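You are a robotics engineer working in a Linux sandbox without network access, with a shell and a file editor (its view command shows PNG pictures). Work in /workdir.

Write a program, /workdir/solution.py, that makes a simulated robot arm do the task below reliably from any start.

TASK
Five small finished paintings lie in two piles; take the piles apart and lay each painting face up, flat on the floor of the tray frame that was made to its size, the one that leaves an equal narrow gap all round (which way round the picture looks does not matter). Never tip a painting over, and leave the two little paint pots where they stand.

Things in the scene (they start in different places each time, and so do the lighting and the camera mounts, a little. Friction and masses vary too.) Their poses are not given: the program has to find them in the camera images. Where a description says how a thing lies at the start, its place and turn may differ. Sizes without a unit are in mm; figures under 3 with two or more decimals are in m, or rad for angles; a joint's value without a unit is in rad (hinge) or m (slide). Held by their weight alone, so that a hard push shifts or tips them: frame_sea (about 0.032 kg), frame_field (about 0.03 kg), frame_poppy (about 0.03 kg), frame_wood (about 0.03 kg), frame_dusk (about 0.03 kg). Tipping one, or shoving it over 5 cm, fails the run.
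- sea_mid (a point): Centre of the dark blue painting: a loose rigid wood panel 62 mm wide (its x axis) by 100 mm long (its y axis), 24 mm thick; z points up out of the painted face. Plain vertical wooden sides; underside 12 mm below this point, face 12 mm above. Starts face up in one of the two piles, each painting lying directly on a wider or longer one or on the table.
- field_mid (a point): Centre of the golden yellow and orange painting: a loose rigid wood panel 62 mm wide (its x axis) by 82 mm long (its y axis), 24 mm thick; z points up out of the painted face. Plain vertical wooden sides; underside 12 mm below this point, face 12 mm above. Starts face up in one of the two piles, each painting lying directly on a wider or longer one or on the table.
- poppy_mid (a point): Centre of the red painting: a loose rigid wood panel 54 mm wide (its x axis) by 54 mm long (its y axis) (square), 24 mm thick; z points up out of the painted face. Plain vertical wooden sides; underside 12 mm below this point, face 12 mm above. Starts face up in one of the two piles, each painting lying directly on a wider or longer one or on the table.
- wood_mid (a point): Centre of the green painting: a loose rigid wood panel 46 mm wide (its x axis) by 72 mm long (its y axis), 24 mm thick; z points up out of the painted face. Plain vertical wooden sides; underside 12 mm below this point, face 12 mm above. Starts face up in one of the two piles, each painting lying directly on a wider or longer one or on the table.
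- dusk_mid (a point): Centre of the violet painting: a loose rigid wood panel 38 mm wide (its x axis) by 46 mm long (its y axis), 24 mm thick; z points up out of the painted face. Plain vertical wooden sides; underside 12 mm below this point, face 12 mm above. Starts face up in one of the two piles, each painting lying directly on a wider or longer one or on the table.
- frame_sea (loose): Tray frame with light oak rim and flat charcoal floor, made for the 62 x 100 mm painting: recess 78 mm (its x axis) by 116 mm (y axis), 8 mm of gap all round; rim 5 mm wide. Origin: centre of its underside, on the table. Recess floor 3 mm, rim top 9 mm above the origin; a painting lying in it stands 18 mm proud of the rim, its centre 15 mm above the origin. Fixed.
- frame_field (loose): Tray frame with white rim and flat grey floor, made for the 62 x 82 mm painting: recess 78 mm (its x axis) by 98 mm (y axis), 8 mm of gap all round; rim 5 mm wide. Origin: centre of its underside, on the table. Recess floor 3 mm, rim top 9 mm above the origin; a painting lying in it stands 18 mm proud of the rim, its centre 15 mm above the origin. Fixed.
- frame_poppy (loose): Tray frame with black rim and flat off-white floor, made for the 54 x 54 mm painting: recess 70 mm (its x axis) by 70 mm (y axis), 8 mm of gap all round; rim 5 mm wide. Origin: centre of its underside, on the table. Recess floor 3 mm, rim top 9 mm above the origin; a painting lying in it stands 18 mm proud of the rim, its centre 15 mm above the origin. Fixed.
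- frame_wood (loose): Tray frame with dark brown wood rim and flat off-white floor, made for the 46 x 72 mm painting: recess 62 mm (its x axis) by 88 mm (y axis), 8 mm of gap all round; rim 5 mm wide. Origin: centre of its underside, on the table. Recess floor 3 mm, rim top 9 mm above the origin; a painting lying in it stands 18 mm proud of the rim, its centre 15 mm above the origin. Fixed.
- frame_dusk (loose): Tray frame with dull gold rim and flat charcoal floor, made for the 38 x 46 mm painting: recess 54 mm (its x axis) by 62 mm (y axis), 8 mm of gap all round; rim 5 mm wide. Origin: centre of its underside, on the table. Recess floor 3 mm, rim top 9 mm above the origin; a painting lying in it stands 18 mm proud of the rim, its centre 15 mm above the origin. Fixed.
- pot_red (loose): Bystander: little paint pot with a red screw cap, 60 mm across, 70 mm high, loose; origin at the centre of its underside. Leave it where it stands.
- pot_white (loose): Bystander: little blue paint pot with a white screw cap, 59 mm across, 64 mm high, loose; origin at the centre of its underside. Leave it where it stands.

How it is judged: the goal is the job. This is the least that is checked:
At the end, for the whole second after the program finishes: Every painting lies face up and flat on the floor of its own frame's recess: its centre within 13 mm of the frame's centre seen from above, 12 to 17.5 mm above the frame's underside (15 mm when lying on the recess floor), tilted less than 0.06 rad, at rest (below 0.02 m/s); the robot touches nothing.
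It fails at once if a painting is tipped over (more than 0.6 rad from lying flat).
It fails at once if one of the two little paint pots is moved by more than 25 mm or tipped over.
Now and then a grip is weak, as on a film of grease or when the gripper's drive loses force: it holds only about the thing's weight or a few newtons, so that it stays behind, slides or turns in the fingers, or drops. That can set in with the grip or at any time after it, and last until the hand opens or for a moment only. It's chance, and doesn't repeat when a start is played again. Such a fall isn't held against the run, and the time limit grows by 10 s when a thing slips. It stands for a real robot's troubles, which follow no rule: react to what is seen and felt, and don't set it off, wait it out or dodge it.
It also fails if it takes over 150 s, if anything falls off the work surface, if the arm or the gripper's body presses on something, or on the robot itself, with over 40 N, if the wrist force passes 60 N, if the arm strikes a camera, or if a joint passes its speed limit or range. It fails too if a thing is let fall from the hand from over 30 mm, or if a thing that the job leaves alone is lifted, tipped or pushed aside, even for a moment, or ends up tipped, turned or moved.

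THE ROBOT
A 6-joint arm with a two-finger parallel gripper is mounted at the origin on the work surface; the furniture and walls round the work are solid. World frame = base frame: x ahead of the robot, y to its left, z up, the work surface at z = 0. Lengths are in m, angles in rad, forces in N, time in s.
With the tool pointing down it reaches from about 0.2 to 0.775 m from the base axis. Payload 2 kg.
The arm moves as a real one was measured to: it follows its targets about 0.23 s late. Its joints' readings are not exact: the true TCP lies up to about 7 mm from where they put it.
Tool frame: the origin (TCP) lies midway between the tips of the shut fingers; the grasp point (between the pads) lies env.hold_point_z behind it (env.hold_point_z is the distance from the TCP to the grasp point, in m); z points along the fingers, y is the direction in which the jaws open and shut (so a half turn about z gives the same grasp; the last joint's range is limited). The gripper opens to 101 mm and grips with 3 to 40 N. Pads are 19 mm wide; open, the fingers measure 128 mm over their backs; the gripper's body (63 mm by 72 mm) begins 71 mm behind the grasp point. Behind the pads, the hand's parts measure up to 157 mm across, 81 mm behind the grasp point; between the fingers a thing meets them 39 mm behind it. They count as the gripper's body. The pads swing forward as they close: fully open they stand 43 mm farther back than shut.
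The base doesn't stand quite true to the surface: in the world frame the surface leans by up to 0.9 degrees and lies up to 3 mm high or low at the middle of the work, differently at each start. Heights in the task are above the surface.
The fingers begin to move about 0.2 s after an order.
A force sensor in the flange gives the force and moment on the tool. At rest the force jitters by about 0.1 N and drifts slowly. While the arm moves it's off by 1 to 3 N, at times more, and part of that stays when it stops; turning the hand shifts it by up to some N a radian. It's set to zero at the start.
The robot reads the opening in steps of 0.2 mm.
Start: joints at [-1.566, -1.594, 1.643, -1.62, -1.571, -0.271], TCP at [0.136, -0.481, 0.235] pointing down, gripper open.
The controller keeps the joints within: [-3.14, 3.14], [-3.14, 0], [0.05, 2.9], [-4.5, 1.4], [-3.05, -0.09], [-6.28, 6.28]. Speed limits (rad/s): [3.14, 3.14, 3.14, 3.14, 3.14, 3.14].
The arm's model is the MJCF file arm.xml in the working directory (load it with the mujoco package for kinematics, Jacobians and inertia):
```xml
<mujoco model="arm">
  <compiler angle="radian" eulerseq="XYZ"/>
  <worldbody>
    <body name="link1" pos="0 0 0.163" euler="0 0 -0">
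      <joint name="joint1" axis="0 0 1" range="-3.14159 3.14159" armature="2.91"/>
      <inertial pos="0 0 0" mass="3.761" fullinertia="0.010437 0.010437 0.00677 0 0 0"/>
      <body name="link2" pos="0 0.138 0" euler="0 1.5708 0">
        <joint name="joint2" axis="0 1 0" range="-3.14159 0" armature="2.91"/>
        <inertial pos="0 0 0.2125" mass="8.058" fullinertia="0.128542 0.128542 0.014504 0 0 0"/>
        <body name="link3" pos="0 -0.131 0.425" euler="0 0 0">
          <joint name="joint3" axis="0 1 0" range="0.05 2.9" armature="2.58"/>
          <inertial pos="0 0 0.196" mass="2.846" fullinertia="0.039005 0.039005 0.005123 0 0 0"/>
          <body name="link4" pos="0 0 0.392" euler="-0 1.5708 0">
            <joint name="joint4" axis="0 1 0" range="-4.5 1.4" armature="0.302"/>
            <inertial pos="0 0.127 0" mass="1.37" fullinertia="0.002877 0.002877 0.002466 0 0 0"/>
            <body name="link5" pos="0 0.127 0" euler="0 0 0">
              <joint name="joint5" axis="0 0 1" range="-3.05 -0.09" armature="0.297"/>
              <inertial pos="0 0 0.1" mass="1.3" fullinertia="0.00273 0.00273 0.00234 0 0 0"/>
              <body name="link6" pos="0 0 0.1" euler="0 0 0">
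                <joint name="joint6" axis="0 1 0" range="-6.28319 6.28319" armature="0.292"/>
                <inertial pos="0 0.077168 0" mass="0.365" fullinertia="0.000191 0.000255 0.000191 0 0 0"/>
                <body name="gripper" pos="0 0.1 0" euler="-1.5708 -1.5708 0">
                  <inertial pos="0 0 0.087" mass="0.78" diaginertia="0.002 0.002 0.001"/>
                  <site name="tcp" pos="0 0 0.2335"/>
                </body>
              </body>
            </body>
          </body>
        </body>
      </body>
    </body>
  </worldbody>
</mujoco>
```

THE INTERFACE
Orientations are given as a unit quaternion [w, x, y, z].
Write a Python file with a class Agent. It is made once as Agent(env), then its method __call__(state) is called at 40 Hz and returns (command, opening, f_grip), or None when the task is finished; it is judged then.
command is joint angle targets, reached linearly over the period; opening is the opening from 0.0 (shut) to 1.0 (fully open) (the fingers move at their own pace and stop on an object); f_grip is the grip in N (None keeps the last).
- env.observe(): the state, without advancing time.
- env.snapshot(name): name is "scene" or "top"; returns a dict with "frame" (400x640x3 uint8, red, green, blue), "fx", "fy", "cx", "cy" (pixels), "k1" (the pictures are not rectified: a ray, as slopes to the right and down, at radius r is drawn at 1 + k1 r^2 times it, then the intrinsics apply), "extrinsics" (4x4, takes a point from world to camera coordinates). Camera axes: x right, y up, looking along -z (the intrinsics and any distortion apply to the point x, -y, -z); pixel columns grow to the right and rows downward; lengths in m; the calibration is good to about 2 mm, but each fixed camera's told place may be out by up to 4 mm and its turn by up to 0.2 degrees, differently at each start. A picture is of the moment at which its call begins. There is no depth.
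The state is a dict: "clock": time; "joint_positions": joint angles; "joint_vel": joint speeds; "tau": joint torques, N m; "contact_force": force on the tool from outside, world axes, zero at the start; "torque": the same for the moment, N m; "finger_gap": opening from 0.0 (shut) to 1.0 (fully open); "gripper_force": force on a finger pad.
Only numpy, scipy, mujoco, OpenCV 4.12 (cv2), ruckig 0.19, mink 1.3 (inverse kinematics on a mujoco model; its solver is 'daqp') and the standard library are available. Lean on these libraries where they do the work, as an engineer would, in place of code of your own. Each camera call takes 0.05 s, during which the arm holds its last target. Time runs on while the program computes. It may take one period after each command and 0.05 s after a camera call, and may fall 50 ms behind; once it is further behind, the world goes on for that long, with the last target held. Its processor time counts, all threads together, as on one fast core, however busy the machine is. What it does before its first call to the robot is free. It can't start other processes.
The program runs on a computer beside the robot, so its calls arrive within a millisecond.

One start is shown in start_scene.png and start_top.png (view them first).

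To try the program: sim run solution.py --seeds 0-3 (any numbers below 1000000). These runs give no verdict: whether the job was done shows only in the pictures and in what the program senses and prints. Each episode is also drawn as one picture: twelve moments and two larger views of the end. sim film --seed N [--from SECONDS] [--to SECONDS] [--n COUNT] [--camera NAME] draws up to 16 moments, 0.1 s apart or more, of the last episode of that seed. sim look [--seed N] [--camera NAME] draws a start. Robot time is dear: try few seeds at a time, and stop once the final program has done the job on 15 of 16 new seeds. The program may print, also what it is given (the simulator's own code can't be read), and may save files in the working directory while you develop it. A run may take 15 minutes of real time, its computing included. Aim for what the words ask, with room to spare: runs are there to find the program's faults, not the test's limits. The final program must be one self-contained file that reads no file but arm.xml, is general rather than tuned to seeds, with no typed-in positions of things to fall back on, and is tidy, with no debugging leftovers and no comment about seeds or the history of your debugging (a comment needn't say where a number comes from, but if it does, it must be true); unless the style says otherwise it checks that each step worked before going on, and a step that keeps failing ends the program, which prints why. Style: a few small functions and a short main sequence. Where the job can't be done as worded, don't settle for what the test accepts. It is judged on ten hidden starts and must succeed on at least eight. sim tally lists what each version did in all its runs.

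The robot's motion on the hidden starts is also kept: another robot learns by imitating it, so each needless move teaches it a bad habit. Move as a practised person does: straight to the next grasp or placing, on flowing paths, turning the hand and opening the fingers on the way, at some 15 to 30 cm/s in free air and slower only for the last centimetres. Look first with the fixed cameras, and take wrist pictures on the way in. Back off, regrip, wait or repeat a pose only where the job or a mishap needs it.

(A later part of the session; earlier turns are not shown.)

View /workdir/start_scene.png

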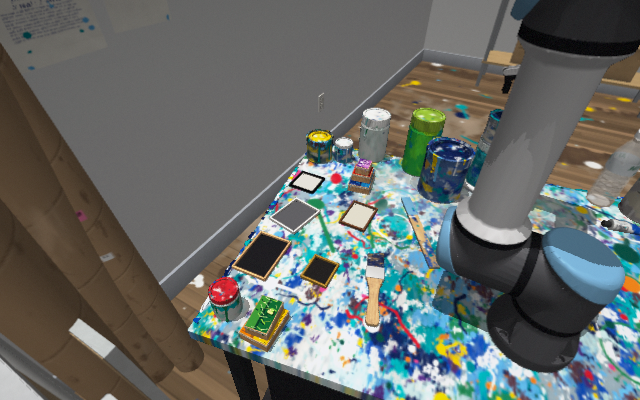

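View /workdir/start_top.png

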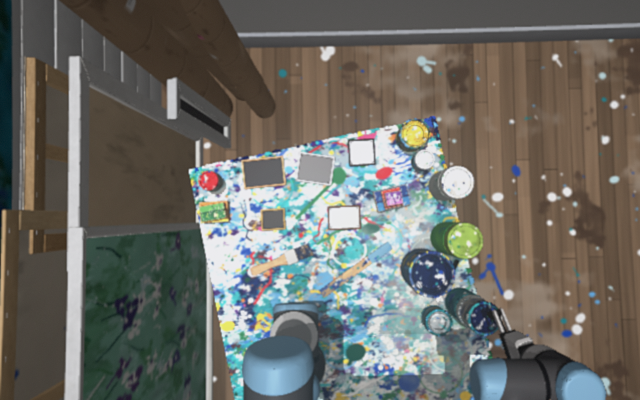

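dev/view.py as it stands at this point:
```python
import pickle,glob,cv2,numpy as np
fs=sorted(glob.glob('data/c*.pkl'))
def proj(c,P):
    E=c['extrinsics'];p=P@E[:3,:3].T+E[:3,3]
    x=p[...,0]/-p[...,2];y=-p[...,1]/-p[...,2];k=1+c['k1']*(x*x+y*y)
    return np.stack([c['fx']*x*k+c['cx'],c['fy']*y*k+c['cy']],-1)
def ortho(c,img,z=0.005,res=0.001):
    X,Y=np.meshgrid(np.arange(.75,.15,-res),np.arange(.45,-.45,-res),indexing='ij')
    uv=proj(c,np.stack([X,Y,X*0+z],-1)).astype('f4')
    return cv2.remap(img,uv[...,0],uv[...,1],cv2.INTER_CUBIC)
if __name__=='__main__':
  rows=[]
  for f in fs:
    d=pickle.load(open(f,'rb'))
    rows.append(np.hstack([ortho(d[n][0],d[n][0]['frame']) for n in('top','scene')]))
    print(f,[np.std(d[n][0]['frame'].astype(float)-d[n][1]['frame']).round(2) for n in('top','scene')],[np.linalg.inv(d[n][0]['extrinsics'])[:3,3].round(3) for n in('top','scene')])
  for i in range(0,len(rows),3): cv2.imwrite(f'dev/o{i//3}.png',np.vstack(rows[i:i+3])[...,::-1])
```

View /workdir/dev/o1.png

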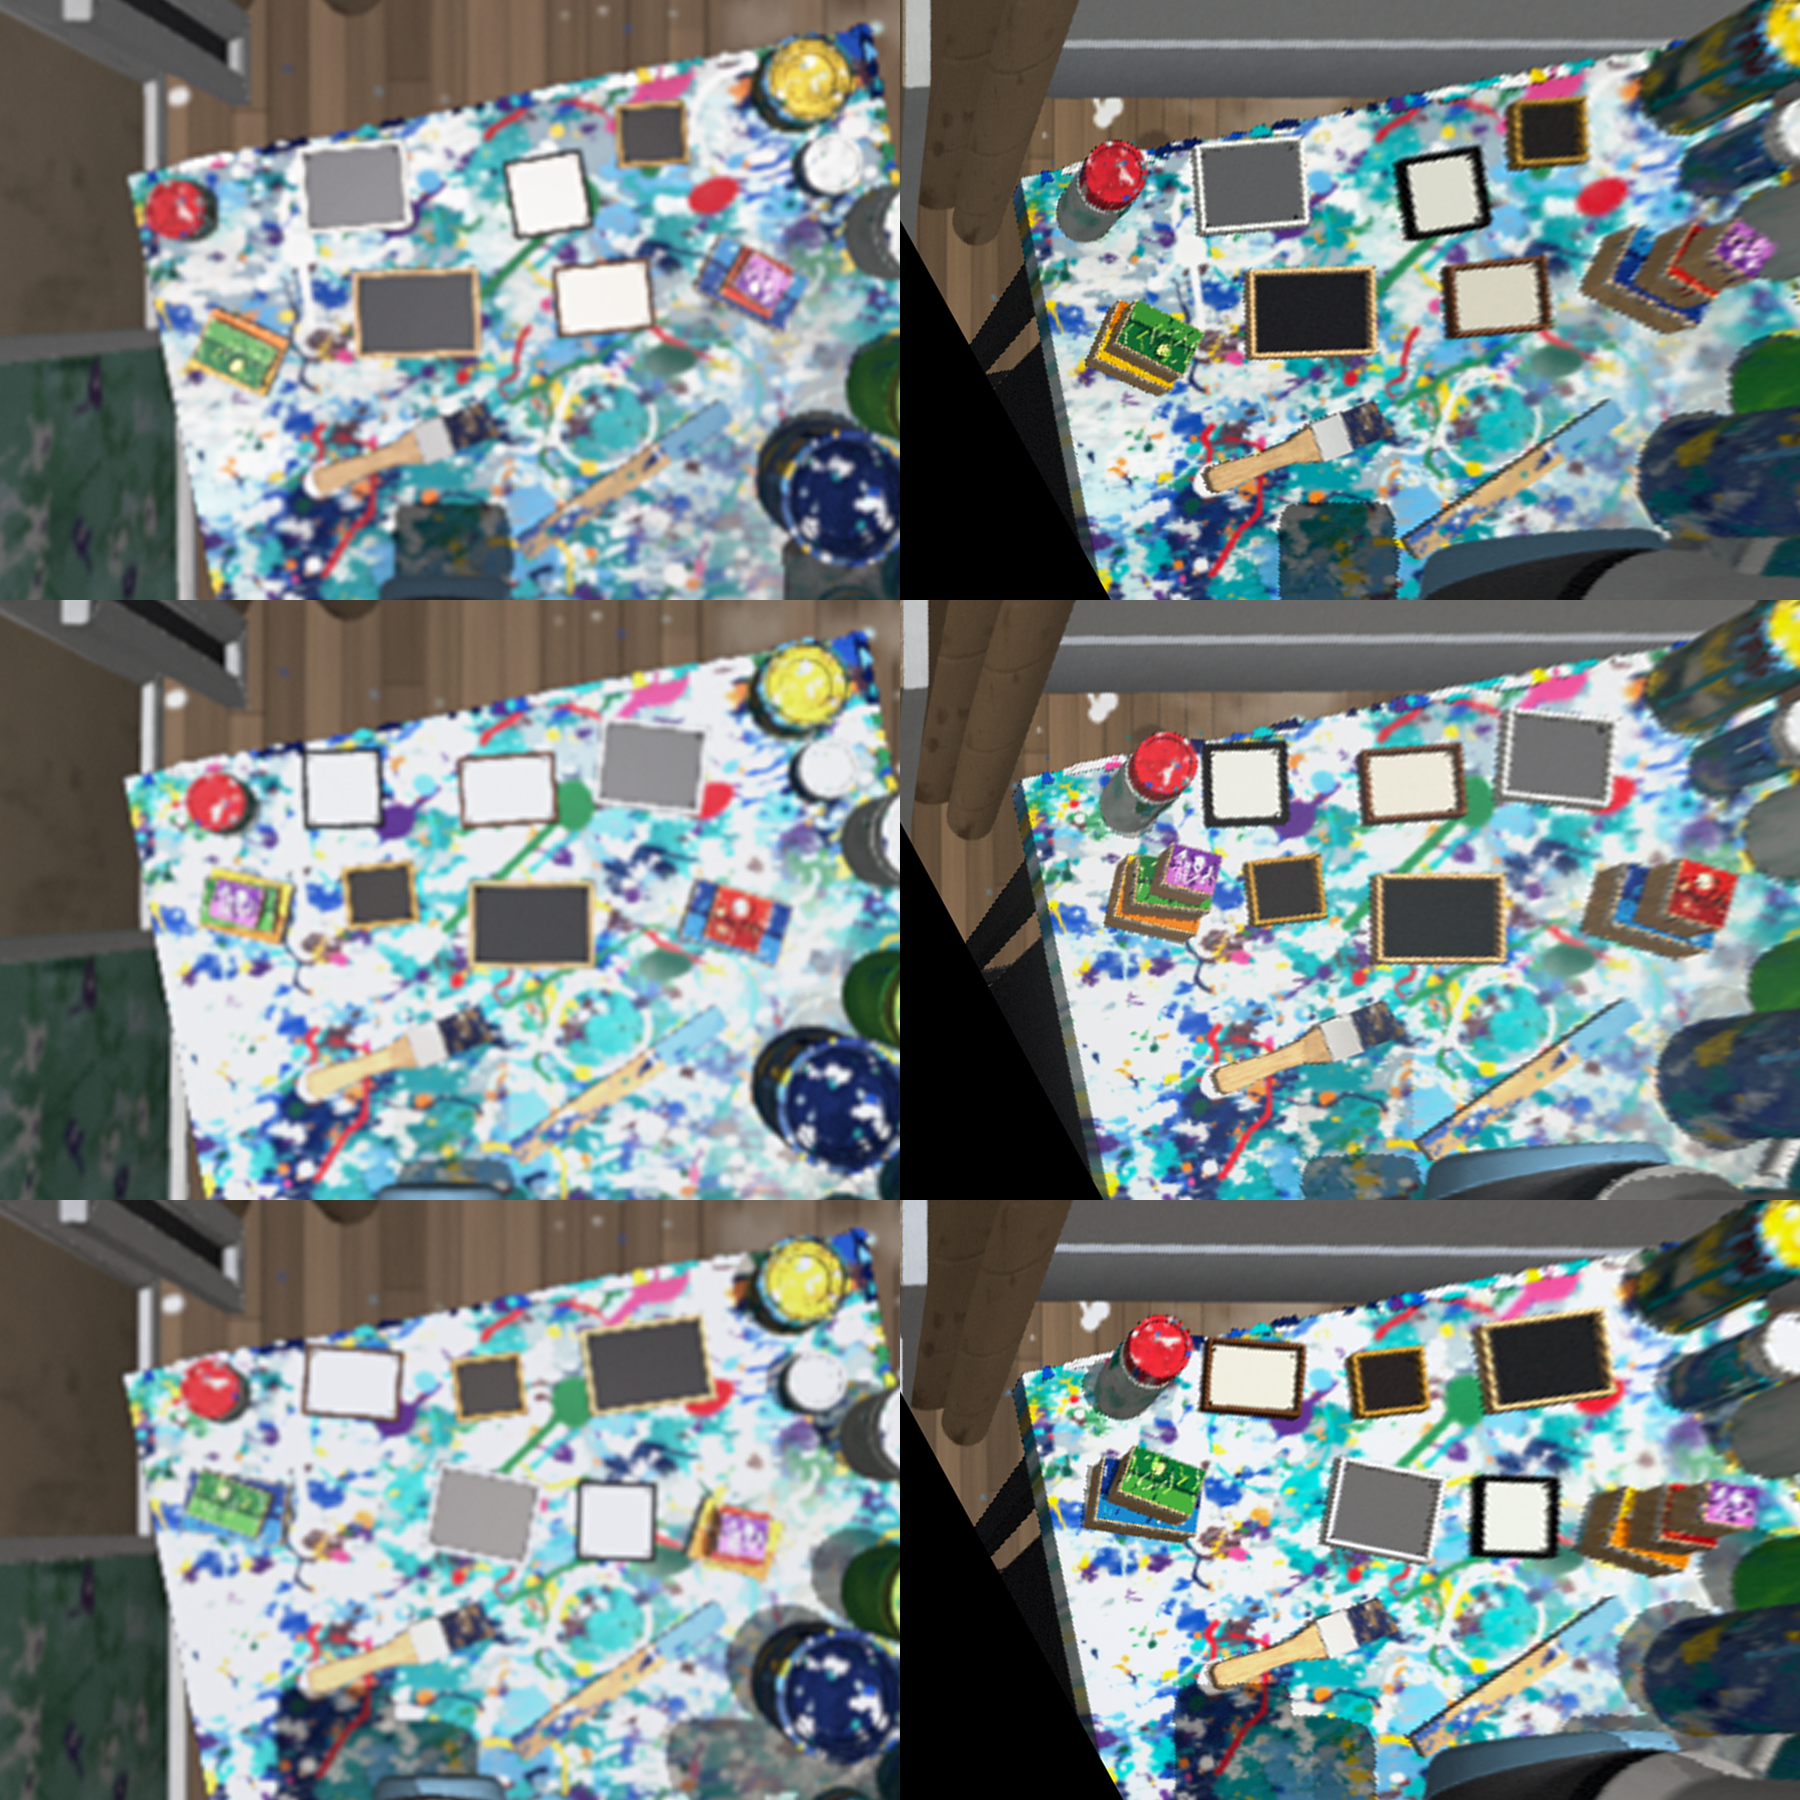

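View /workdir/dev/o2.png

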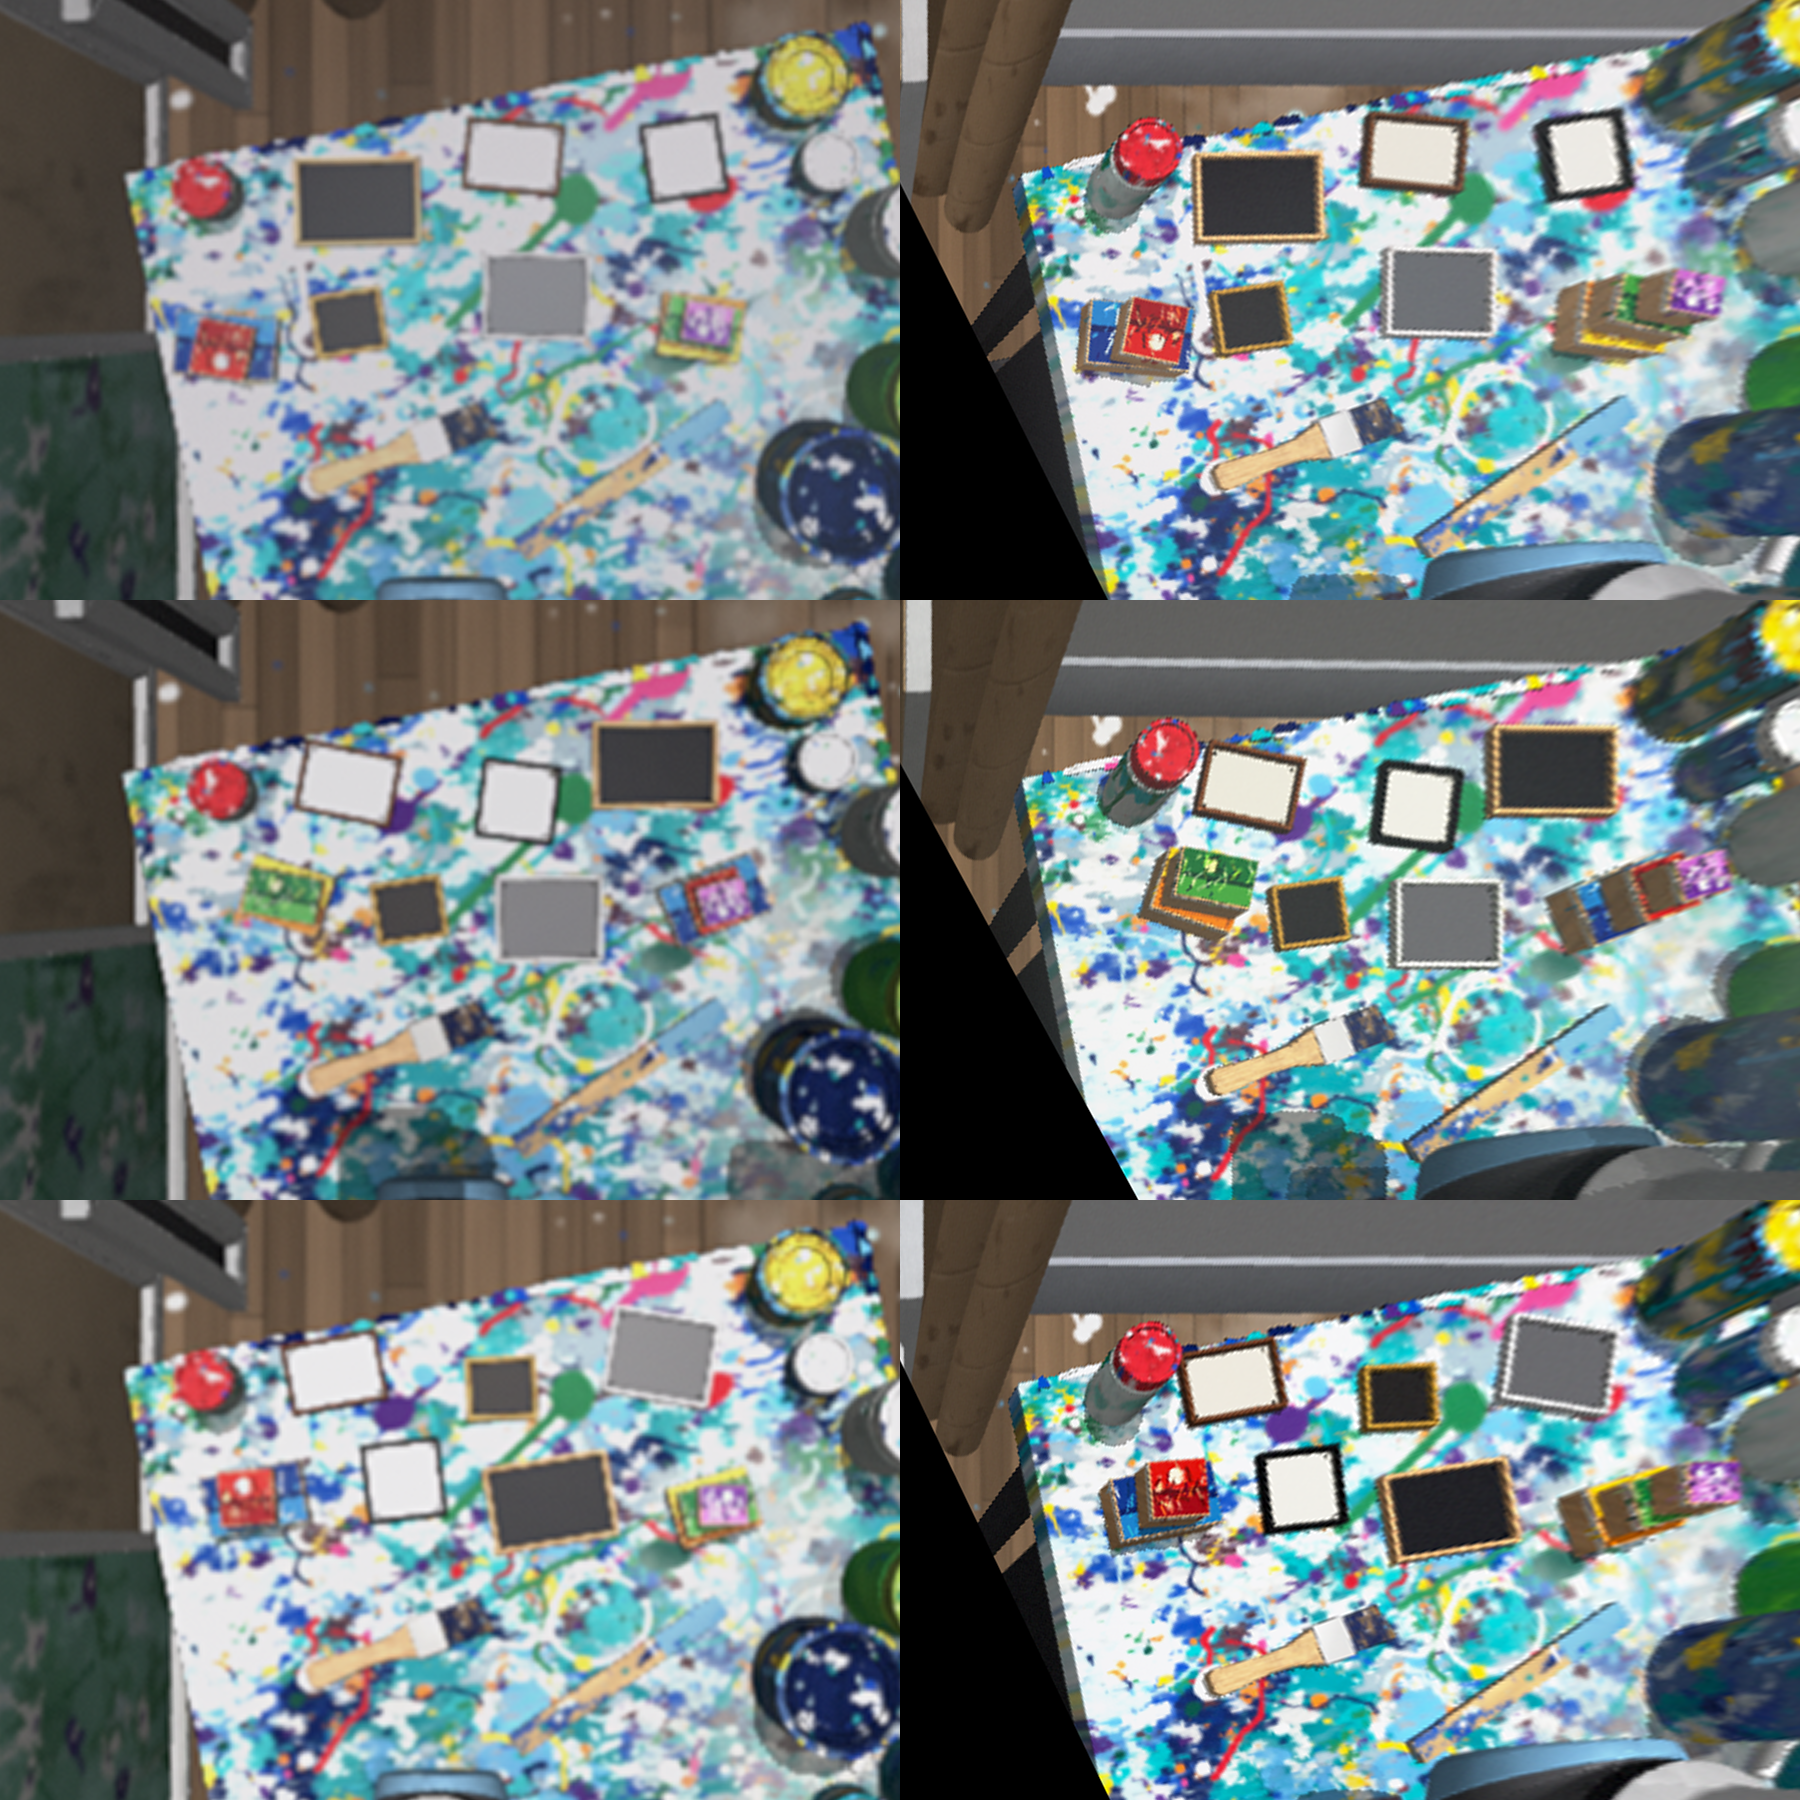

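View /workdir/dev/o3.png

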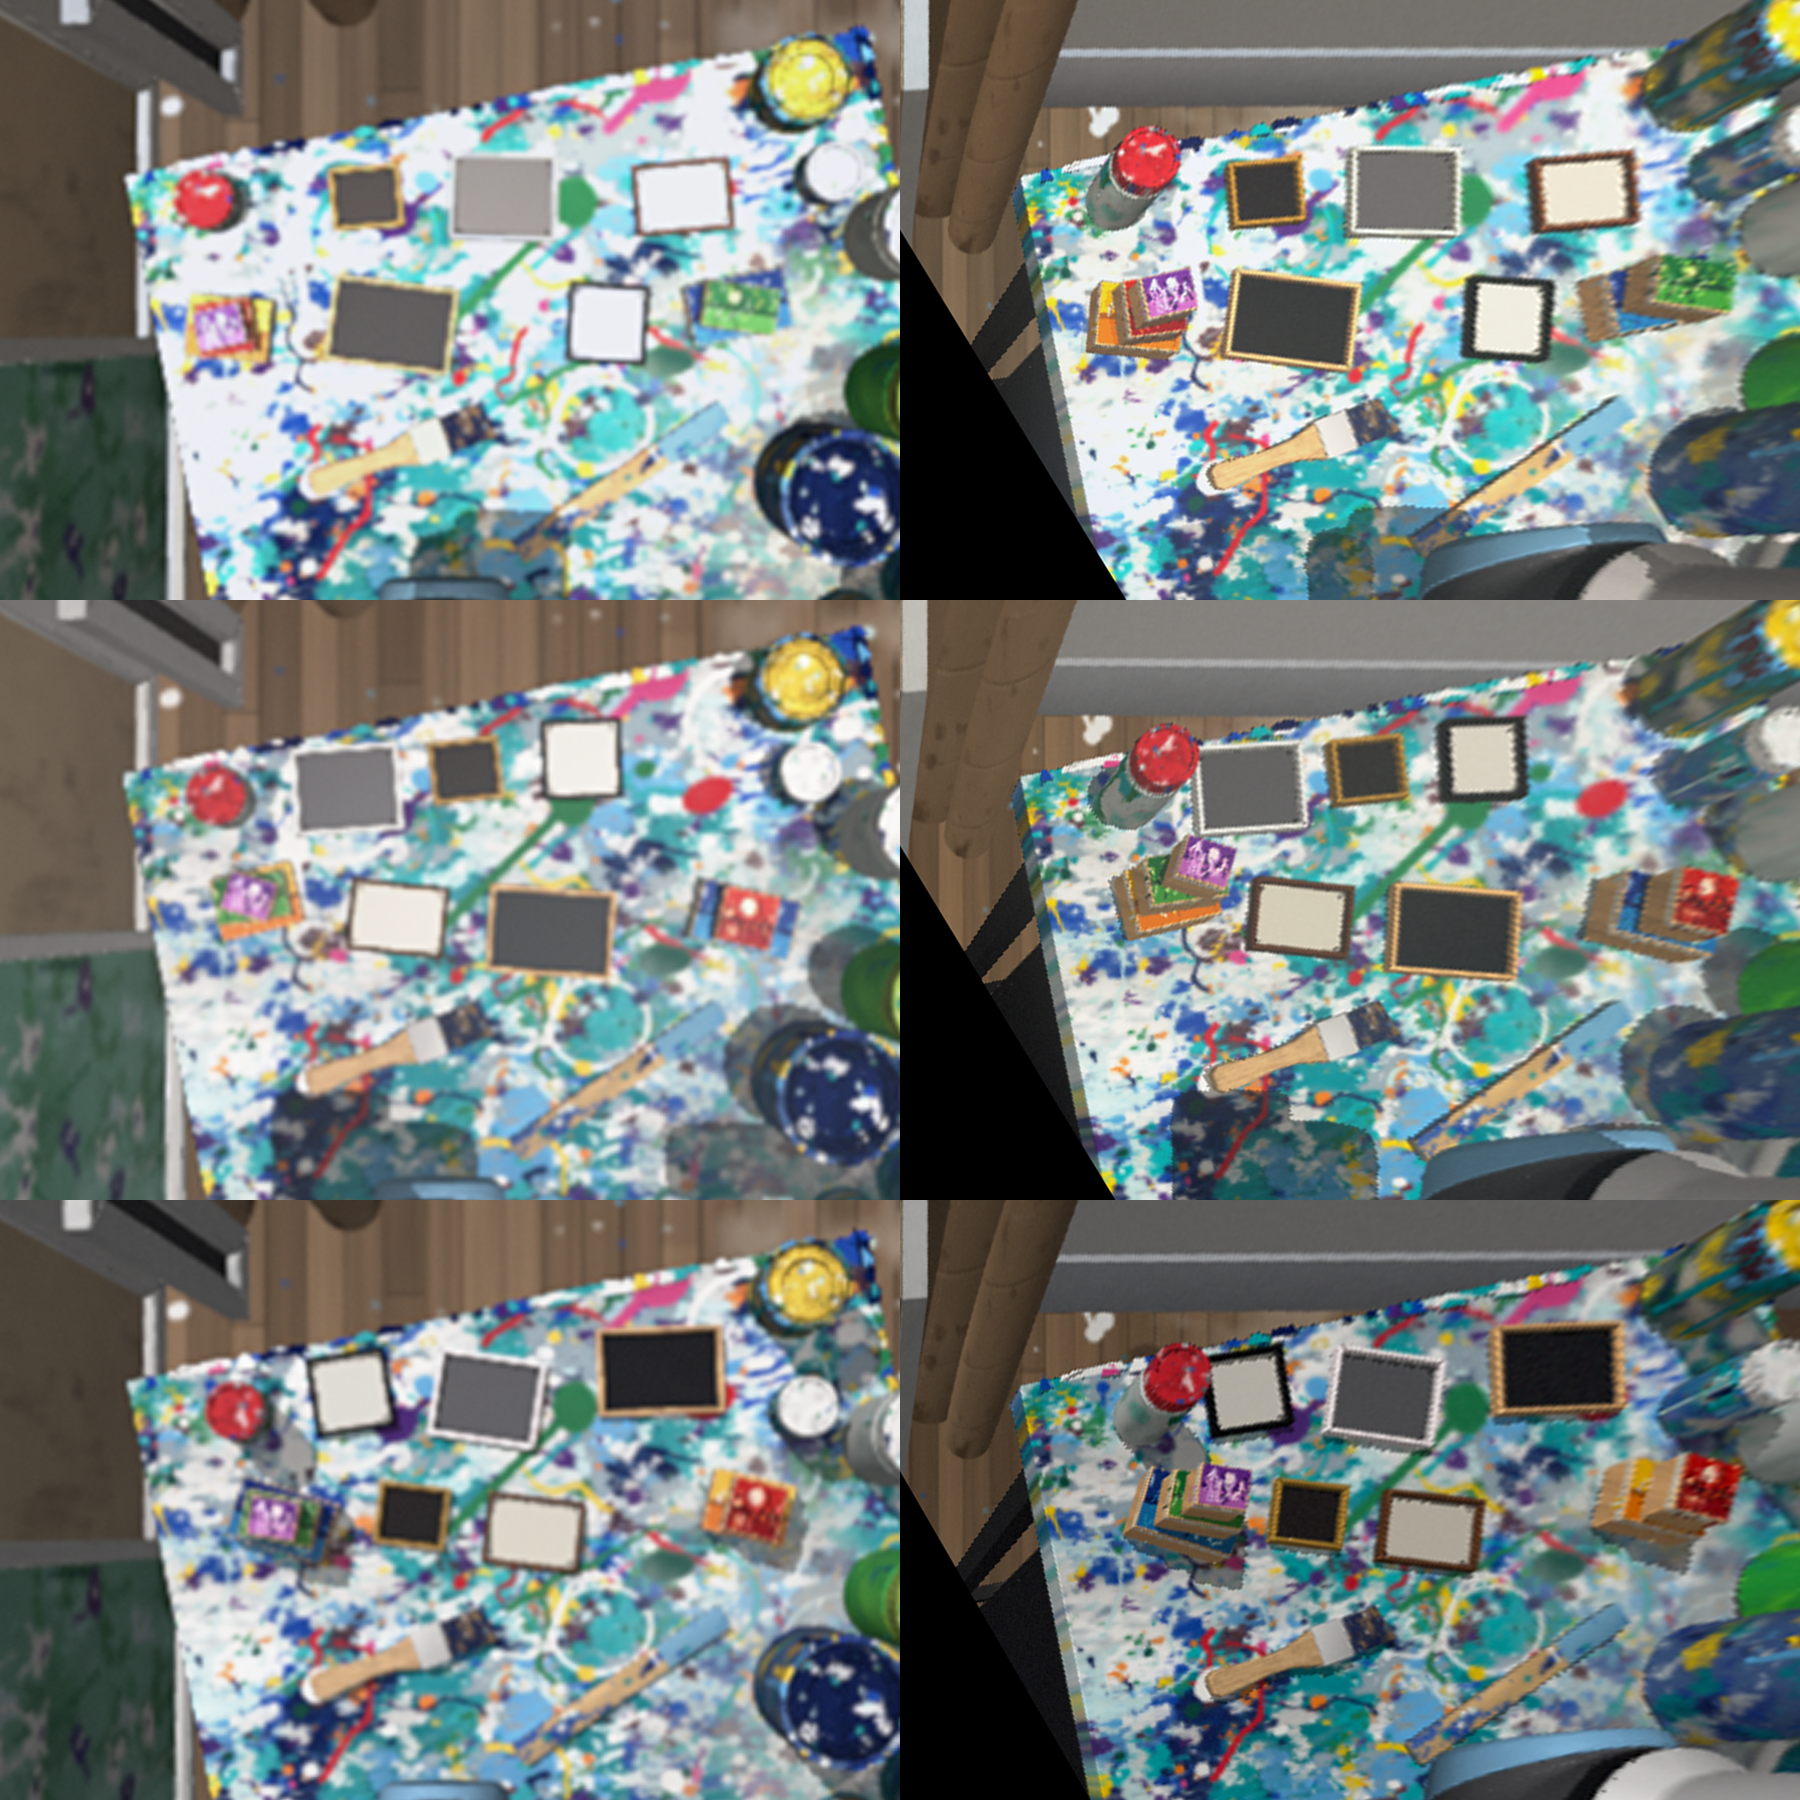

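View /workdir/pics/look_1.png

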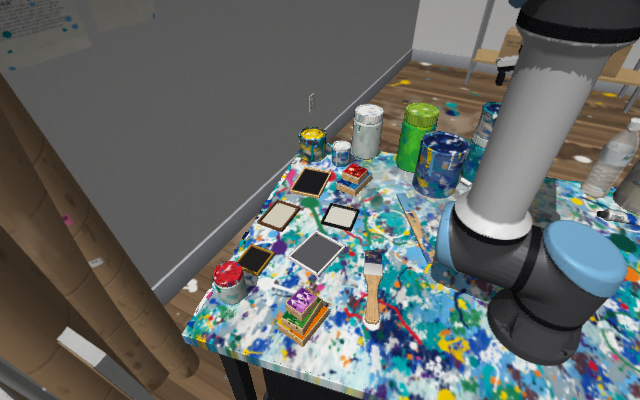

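```bash
cd /workdir; cat > dev/reg.py <<'E'
import sys; sys.path.insert(0,'dev')
from view import *
from scipy.optimize import least_squares
from scipy.spatial.transform import Rotation as Rot
import time
def ray(c,uv,E=None):
    E=c['extrinsics'] if E is None else E
    d=(uv-[c['cx'],c['cy']])/[c['fx'],c['fy']];u=d.copy()
    for _ in range(4): u=d/(1+c['k1']*(u*u).sum(-1,keepdims=True))
    v=np.stack([u[:,0],-u[:,1],-np.ones(len(u))],-1)@E[:3,:3]
    return -E[:3,:3].T@E[:3,3],v
def reg(d,off=0):
    res=.002
    cs=[d['top'][0],d['scene'][0]]
    o=[cv2.GaussianBlur(ortho(c,c['frame'],0,res).astype('f4'),(0,0),s) for c,s in zip(cs,(.5,1.1))]
    o=[a-cv2.GaussianBlur(a,(0,0),5) for a in o]
    A=[];B=[];h=10;m=9
    for i in range(20,281,12):
      for j in range(20,431,12):
        r=cv2.matchTemplate(o[1][i-h-m:i+h+m+1,j-h-m:j+h+m+1],o[0][i-h:i+h+1,j-h:j+h+1],cv2.TM_CCORR_NORMED)
        _,v,_,(a,b)=cv2.minMaxLoc(r)
        if v<.85 or not(0<a<2*m and 0<b<2*m):continue
        da=(r[b,a-1]-r[b,a+1])/2/(r[b,a-1]-2*v+r[b,a+1]);db=(r[b-1,a]-r[b+1,a])/2/(r[b-1,a]-2*v+r[b+1,a])
        A.append([.75-i*res,.45-j*res,0]);B.append([.75-(i+b+db-m)*res,.45-(j+a+da-m)*res,0])
    A=np.array(A);B=np.array(B)
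    rays=[ray(c,proj(c,P)+off) for c,P in zip(cs,(A,B))]
    def hit(k,p):
        o,v=rays[k];o=o+p[6*k:6*k+3];v=Rot.from_rotvec(p[6*k+3:6*k+6]).apply(v)
        n=np.array([-p[13],-p[14],1]);t=(p[12]+n@([.48,0,0]-o))/(v@n)
        return o+t[:,None]*v
    sig=np.r_[[.002]*3,[.0017]*3,[.002]*3,[.0017]*3,.0018,.007,.007]
    def f(x):
        p=x*sig;e=(hit(0,p)-hit(1,p))[:,:2]/.001
        e=e/np.sqrt(np.sqrt(1+(e*e).sum(1,keepdims=True)/.5))
        return np.r_[e.ravel()*W,x]
    W=1
    s=least_squares(f,np.zeros(15));p=s.x*sig
    e=(hit(0,p)-hit(1,p))[:,:2]
    cov=np.linalg.inv(s.jac.T@s.jac)
    return p,A,e,np.sqrt(np.diag(cov))*sig,A-B
if __name__=='__main__':
  np.set_printoptions(precision=1,suppress=True,linewidth=200)
  for off in(0,.5,-.5):
   ps=[]
   for f in fs:
    d=pickle.load(open(f,'rb'));t=time.time();p,A,e,sd,raw=reg(d,off);ps.append(p)
    if off==0:print(len(A),p*1e3,'res %.2f'%(np.median(np.linalg.norm(e,axis=1))*1e3),np.median(raw,0)*1e3,round(time.time()-t,2))
   print(off,np.mean(ps,0)*1e3,np.std(ps,0)*1e3)
  print(sd*1e3)
  im=ortho(d['top'][0],d['top'][0]['frame']).copy()
  for a,b in zip(A,e):
    u=np.array([.45-a[1],.75-a[0]])*1e3;cv2.circle(im,u.astype(int),2,(0,0,0),-1);cv2.line(im,u.astype(int),(u-b[::-1]*1e4).astype(int),(255,0,0),2)
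  cv2.imwrite('dev/r.png',im[...,::-1])
E
python dev/reg.py
cat > dev/zoom.py <<'E'
import sys; sys.path.insert(0,'dev')
from view import *
rows=[]
for f in fs[:12:2]+fs[11:]:
    d=pickle.load(open(f,'rb'));r=[]
    for P in([.43,.22,.03],[.43,-.27,.03]):
      for n in('top','scene'):
        c=d[n][0];u,v=proj(c,np.array(P)).astype(int);h=45 if n=='scene' and P[1]>0 else 30
        r.append(cv2.resize(c['frame'][v-h:v+h,u-h:u+h],(270,270),interpolation=cv2.INTER_NEAREST))
    rows.append(np.hstack(r))
cv2.imwrite('dev/z.png',np.vstack(rows)[...,::-1])
E
python dev/zoom.py
```

View /workdir/dev/z.png

View /workdir/dev/r.png

```text
337 [ 1.1 -1.8 -2.2 -0.4 -1.3  0.6 -1.1  1.8  1.5 -1.3 -0.2 -0.7  0.6 -9.8  1.2] res 0.63 [-4.3  2.7  0. ] 0.49
314 [-2.  -1.5 -0.2  0.1  1.6  0.7  2.   1.5 -1.2 -1.1 -0.3  0.4  1.2 -1.2 11. ] res 0.50 [6.  4.1 0. ] 0.52
313 [-1.7 -0.2 -1.6  0.5  0.7  1.3  1.7  0.2  2.8 -2.4  0.1 -0.6 -1.   6.7 11.9] res 0.66 [ 5.7 -6.2  0. ] 0.5
319 [ 0.3  0.9 -0.4  1.4 -0.2 -0.2 -0.3 -0.9  0.7 -1.2  0.9 -0.1 -0.2 16.8  1.3] res 0.53 [-0.7 -7.1  0. ] 0.53
321 [ 0.7 -1.1  0.4  0.7 -0.1  3.  -0.7  1.1 -3.3  0.1 -0.2 -3.1  2.3 -8.7 -2.2] res 0.64 [-5.7  6.8  0. ] 0.48
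292 [ 0.6  0.  -0.   0.4 -0.7  2.1 -0.6 -0.  -1.3 -0.5  0.7 -2.3  1.1  0.8 11. ] res 0.62 [-4.2  1.1  0. ] 0.49
337 [ 0.7 -0.4  0.2  1.1 -0.7 -0.3 -0.7  0.4 -2.1 -0.6  0.3  0.1  1.6 -7.4  2.2] res 0.56 [-3.6  2.5  0. ] 0.52
328 [-0.7 -0.7 -0.8  0.5  1.1 -1.1  0.7  0.7  0.3 -1.7 -0.2  1.5  0.4  8.3 11.6] res 0.48 [ 3.9 -1.   0. ] 0.49
316 [-2.3 -0.5 -0.3  1.   2.1  1.5  2.3  0.4  0.  -1.1 -1.1 -0.4  0.2 -6.1 -2.4] res 0.56 [ 7.9 -0.8  0. ] 0.51
304 [ 1.1  0.1 -0.6  0.2 -0.9  0.5 -1.1 -0.1 -0.3  0.1  0.3 -0.9  0.7 -0.5 -3. ] res 0.57 [-4.6  0.4  0. ] 0.49
325 [-0.1 -0.5  0.1  0.6  0.4 -0.1  0.1  0.5 -1.9 -0.6 -0.4  0.2  1.4 -7.5  7.3] res 0.47 [-0.2  3.1  0. ] 0.49
325 [ 0.3  0.3 -0.7  1.1 -0.4  0.4 -0.3 -0.3  0.5 -0.9  0.5 -0.6  0.2  5.5 -5.4] res 0.61 [-1.7 -3.6  0. ] 0.47
0 [-0.2 -0.4 -0.5  0.6  0.1  0.7  0.2  0.4 -0.4 -0.9  0.  -0.6  0.7 -0.3  3.7] [1.2 0.7 0.7 0.5 1.  1.1 1.2 0.7 1.6 0.7 0.5 1.2 0.8 7.9 6.2]
0.5 [-0.1 -0.  -0.6  1.  -0.   0.1  0.1  0.   0.2 -1.3 -0.  -0.1  0.3 -1.8  4.2] [1.2 0.7 0.7 0.5 1.  1.1 1.2 0.7 1.6 0.7 0.5 1.2 0.8 7.9 6.2]
-0.5 [-0.2 -0.9 -0.4  0.2  0.3  1.3  0.2  0.9 -0.9 -0.6  0.1 -1.1  1.1  1.3  3.2] [1.2 0.7 0.7 0.5 1.  1.1 1.2 0.7 1.6 0.7 0.5 1.2 0.8 7.9 6.2]
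[1.7 1.7 1.8 1.3 1.3 1.2 1.7 1.7 1.3 1.4 1.5 1.2 1.6 1.7 1.6]
```

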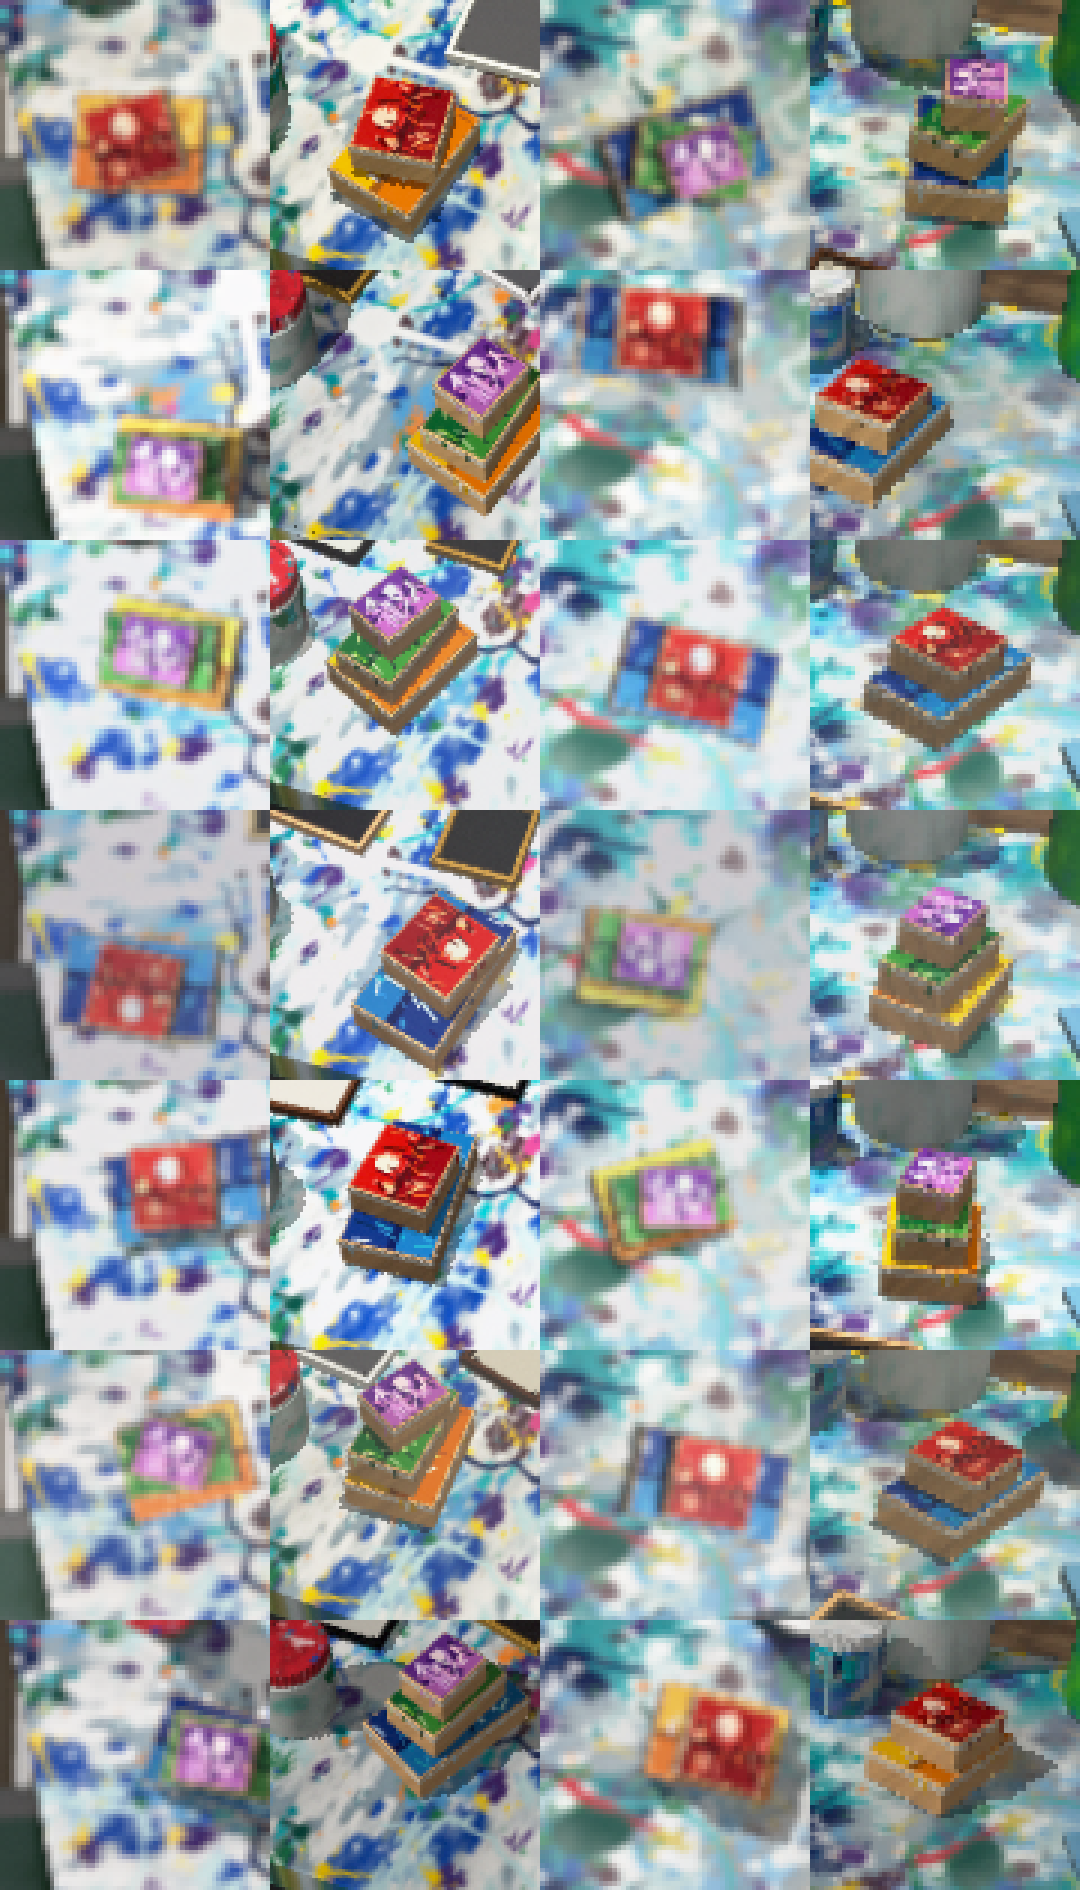

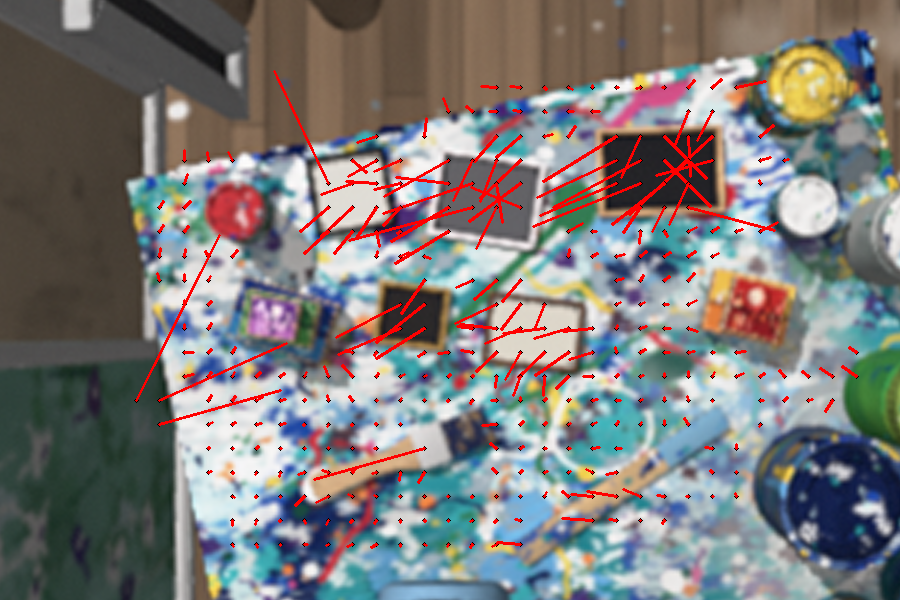

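```bash
cd /workdir; mkdir -p logs; cat > dev/probe.py <<'E'
import numpy as np, pickle, time, mujoco
from scipy.spatial.transform import Rotation as Rot
class Agent:
    def __init__(s, env):
        s.env=env;s.m=mujoco.MjModel.from_xml_path('arm.xml');s.d=mujoco.MjData(s.m)
        s.st=env.observe();s.q=s.st['joint_positions'].copy();s.log=[];s.pics=[];s.op=1.;s.g=s.run()
        s.p,s.R=s.fk(s.q);print(s.p,s.R.round(3))
    def fk(s,q):
        s.d.qpos[:]=q;mujoco.mj_kinematics(s.m,s.d);mujoco.mj_comPos(s.m,s.d)
        return s.d.site_xpos[0].copy(),s.d.site_xmat[0].reshape(3,3).copy()
    def go(s,p,R):
        for _ in range(4):
            a,B=s.fk(s.q);J=np.zeros((6,6));mujoco.mj_jacSite(s.m,s.d,J[:3],J[3:],0)
            s.q=s.q+np.linalg.solve(J,np.r_[p-a,Rot.from_matrix(R@B.T).as_rotvec()])
        s.p,s.R=np.array(p),R
    def move(s,p,T,R=None):
        p0,R0=s.p,s.R;w=Rot.from_matrix((R0 if R is None else R)@R0.T).as_rotvec()
        for u in np.linspace(0,1,int(T*40)+1)[1:]:
            u=u**3*(10-15*u+6*u*u);s.go(p0+u*(p-p0),Rot.from_rotvec(u*w).as_matrix()@R0);yield
    def wait(s,T):
        for _ in range(int(T*40)):yield
    def snap(s): s.pics.append((s.st,{n:s.env.snapshot(n) for n in('top','scene')}))
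    def touch(s,v):
        f0=s.st['contact_force'][2]
        while s.st['contact_force'][2]-f0<4 and s.p[2]>-.07:
            s.go(s.p-[0,0,v/40],s.R);yield
        z=s.fk(s.st['joint_positions'])[0]
        print('touch t %.2f gap %.3f'%(s.st['clock'],s.st['finger_gap']),z.round(4),s.p[2].round(4))
        s.go(np.r_[s.p[:2],z[2]],s.R);yield from s.wait(.5);s.snap()
    def run(s):
        s.snap()
        R=np.array([[0,1,0],[1,0,0],[0,0,-1.]])
        if R[:,1]@s.R[:,1]<0:R=R*[-1,-1,1]
        yield from s.move(np.array([.4,-.15,.235]),2.2,R)
        s.op=0
        yield from s.move(np.array([.29,.24,.02]),2.5)
        yield from s.wait(.4)
        yield from s.touch(.012)
        for g in(.38,.54,.7,.9):
            z=s.p[2];s.op=g
            yield from s.wait(.8)
            yield from s.touch(.012)
        yield from s.move(np.array([.29,.24,.06]),.8)
        s.op=0
        yield from s.wait(1.5)
        pickle.dump((s.log,s.pics),open('logs/probe.pkl','wb'))
    def __call__(s,st):
        s.st=st
        try:next(s.g)
        except StopIteration:return None
        s.log.append((st,s.p.copy(),s.fk(st['joint_positions'])[0],s.op,s.q.copy()))
        return s.q,s.op,15.
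E
sim run dev/probe.py --seeds 0; python -c "import matplotlib" ; python -c "import mink,ruckig;print(mink.__version__ if hasattr(mink,'__version__') else '', dir(mink))"
```

```text
seed 0: ran (19.52 s)
  peaks (forces smoothed over 0.04 s; joint_speed as a share of its limit): {'wrist_N': 40.85, 'joint_speed': 0.32}
  printed:
    [ 0.13615669 -0.48109219  0.23498283] [[ 0.272 -0.962 -0.   ]
     [-0.962 -0.272  0.   ]
     [-0.     0.    -1.   ]]
    touch t 6.40 gap 0.000 [0.29   0.24   0.0082] 0.0056
    touch t 8.40 gap 0.380 [0.29   0.24   0.0037] 0.001
    touch t 10.40 gap 0.540 [ 0.2901  0.24   -0.0008] -0.0035
    touch t 12.55 gap 0.700 [ 0.29    0.24   -0.0072] -0.0098
    touch t 15.32 gap 0.901 [ 0.2901  0.24   -0.021 ] -0.0237
seed 0 drawn, picture: /workdir/pics/film_13_0.png
1 run
 ['AxisAlignTask', 'CollisionAvoidanceLimit', 'ComTask', 'Configuration', 'ConfigurationLimit', 'Constraint', 'DampingTask', 'DofFreezingTask', 'EqualityConstraintTask', 'FRAME_TO_ENUM', 'FRAME_TO_JAC_FUNC', 'FRAME_TO_POS_ATTR', 'FRAME_TO_XMAT_ATTR', 'FrameTask', 'FreeJointVelocityLimit', 'IntegrationTimestepNotSet', 'InvalidConstraint', 'InvalidDamping', 'InvalidFrame', 'InvalidGain', 'InvalidKeyframe', 'InvalidMocapBody', 'InvalidTarget', 'KineticEnergyRegularizationTask', 'Limit', 'LimitDefinitionError', 'LookAtTask', 'MatrixLieGroup', 'MinkError', 'NoSolutionFound', 'NotWithinConfigurationLimits', 'Objective', 'PostureTask', 'RelativeFrameTask', 'SE3', 'SO3', 'SUPPORTED_FRAMES', 'TargetNotSet', 'Task', 'TaskDefinitionError', 'UnsupportedFrame', 'VelocityLimit', '__builtins__', '__cached__', '__doc__', '__file__', '__loader__', '__name__', '__package__', '__path__', '__spec__', 'build_ik', 'configuration', 'constants', 'custom_configuration_vector', 'exceptions', 'get_body_geom_ids', 'get_body_joint_ids', 'get_freejoint_dims', 'get_subtree_body_ids', 'get_subtree_geom_ids', 'get_subtree_joint_ids', 'lie', 'limits', 'move_mocap_to_frame', 'solve_ik', 'tasks', 'utils']
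Traceback (most recent call last):
  File "<string>", line 1, in <module>
    import matplotlib
ModuleNotFoundError: No module named 'matplotlib'
```

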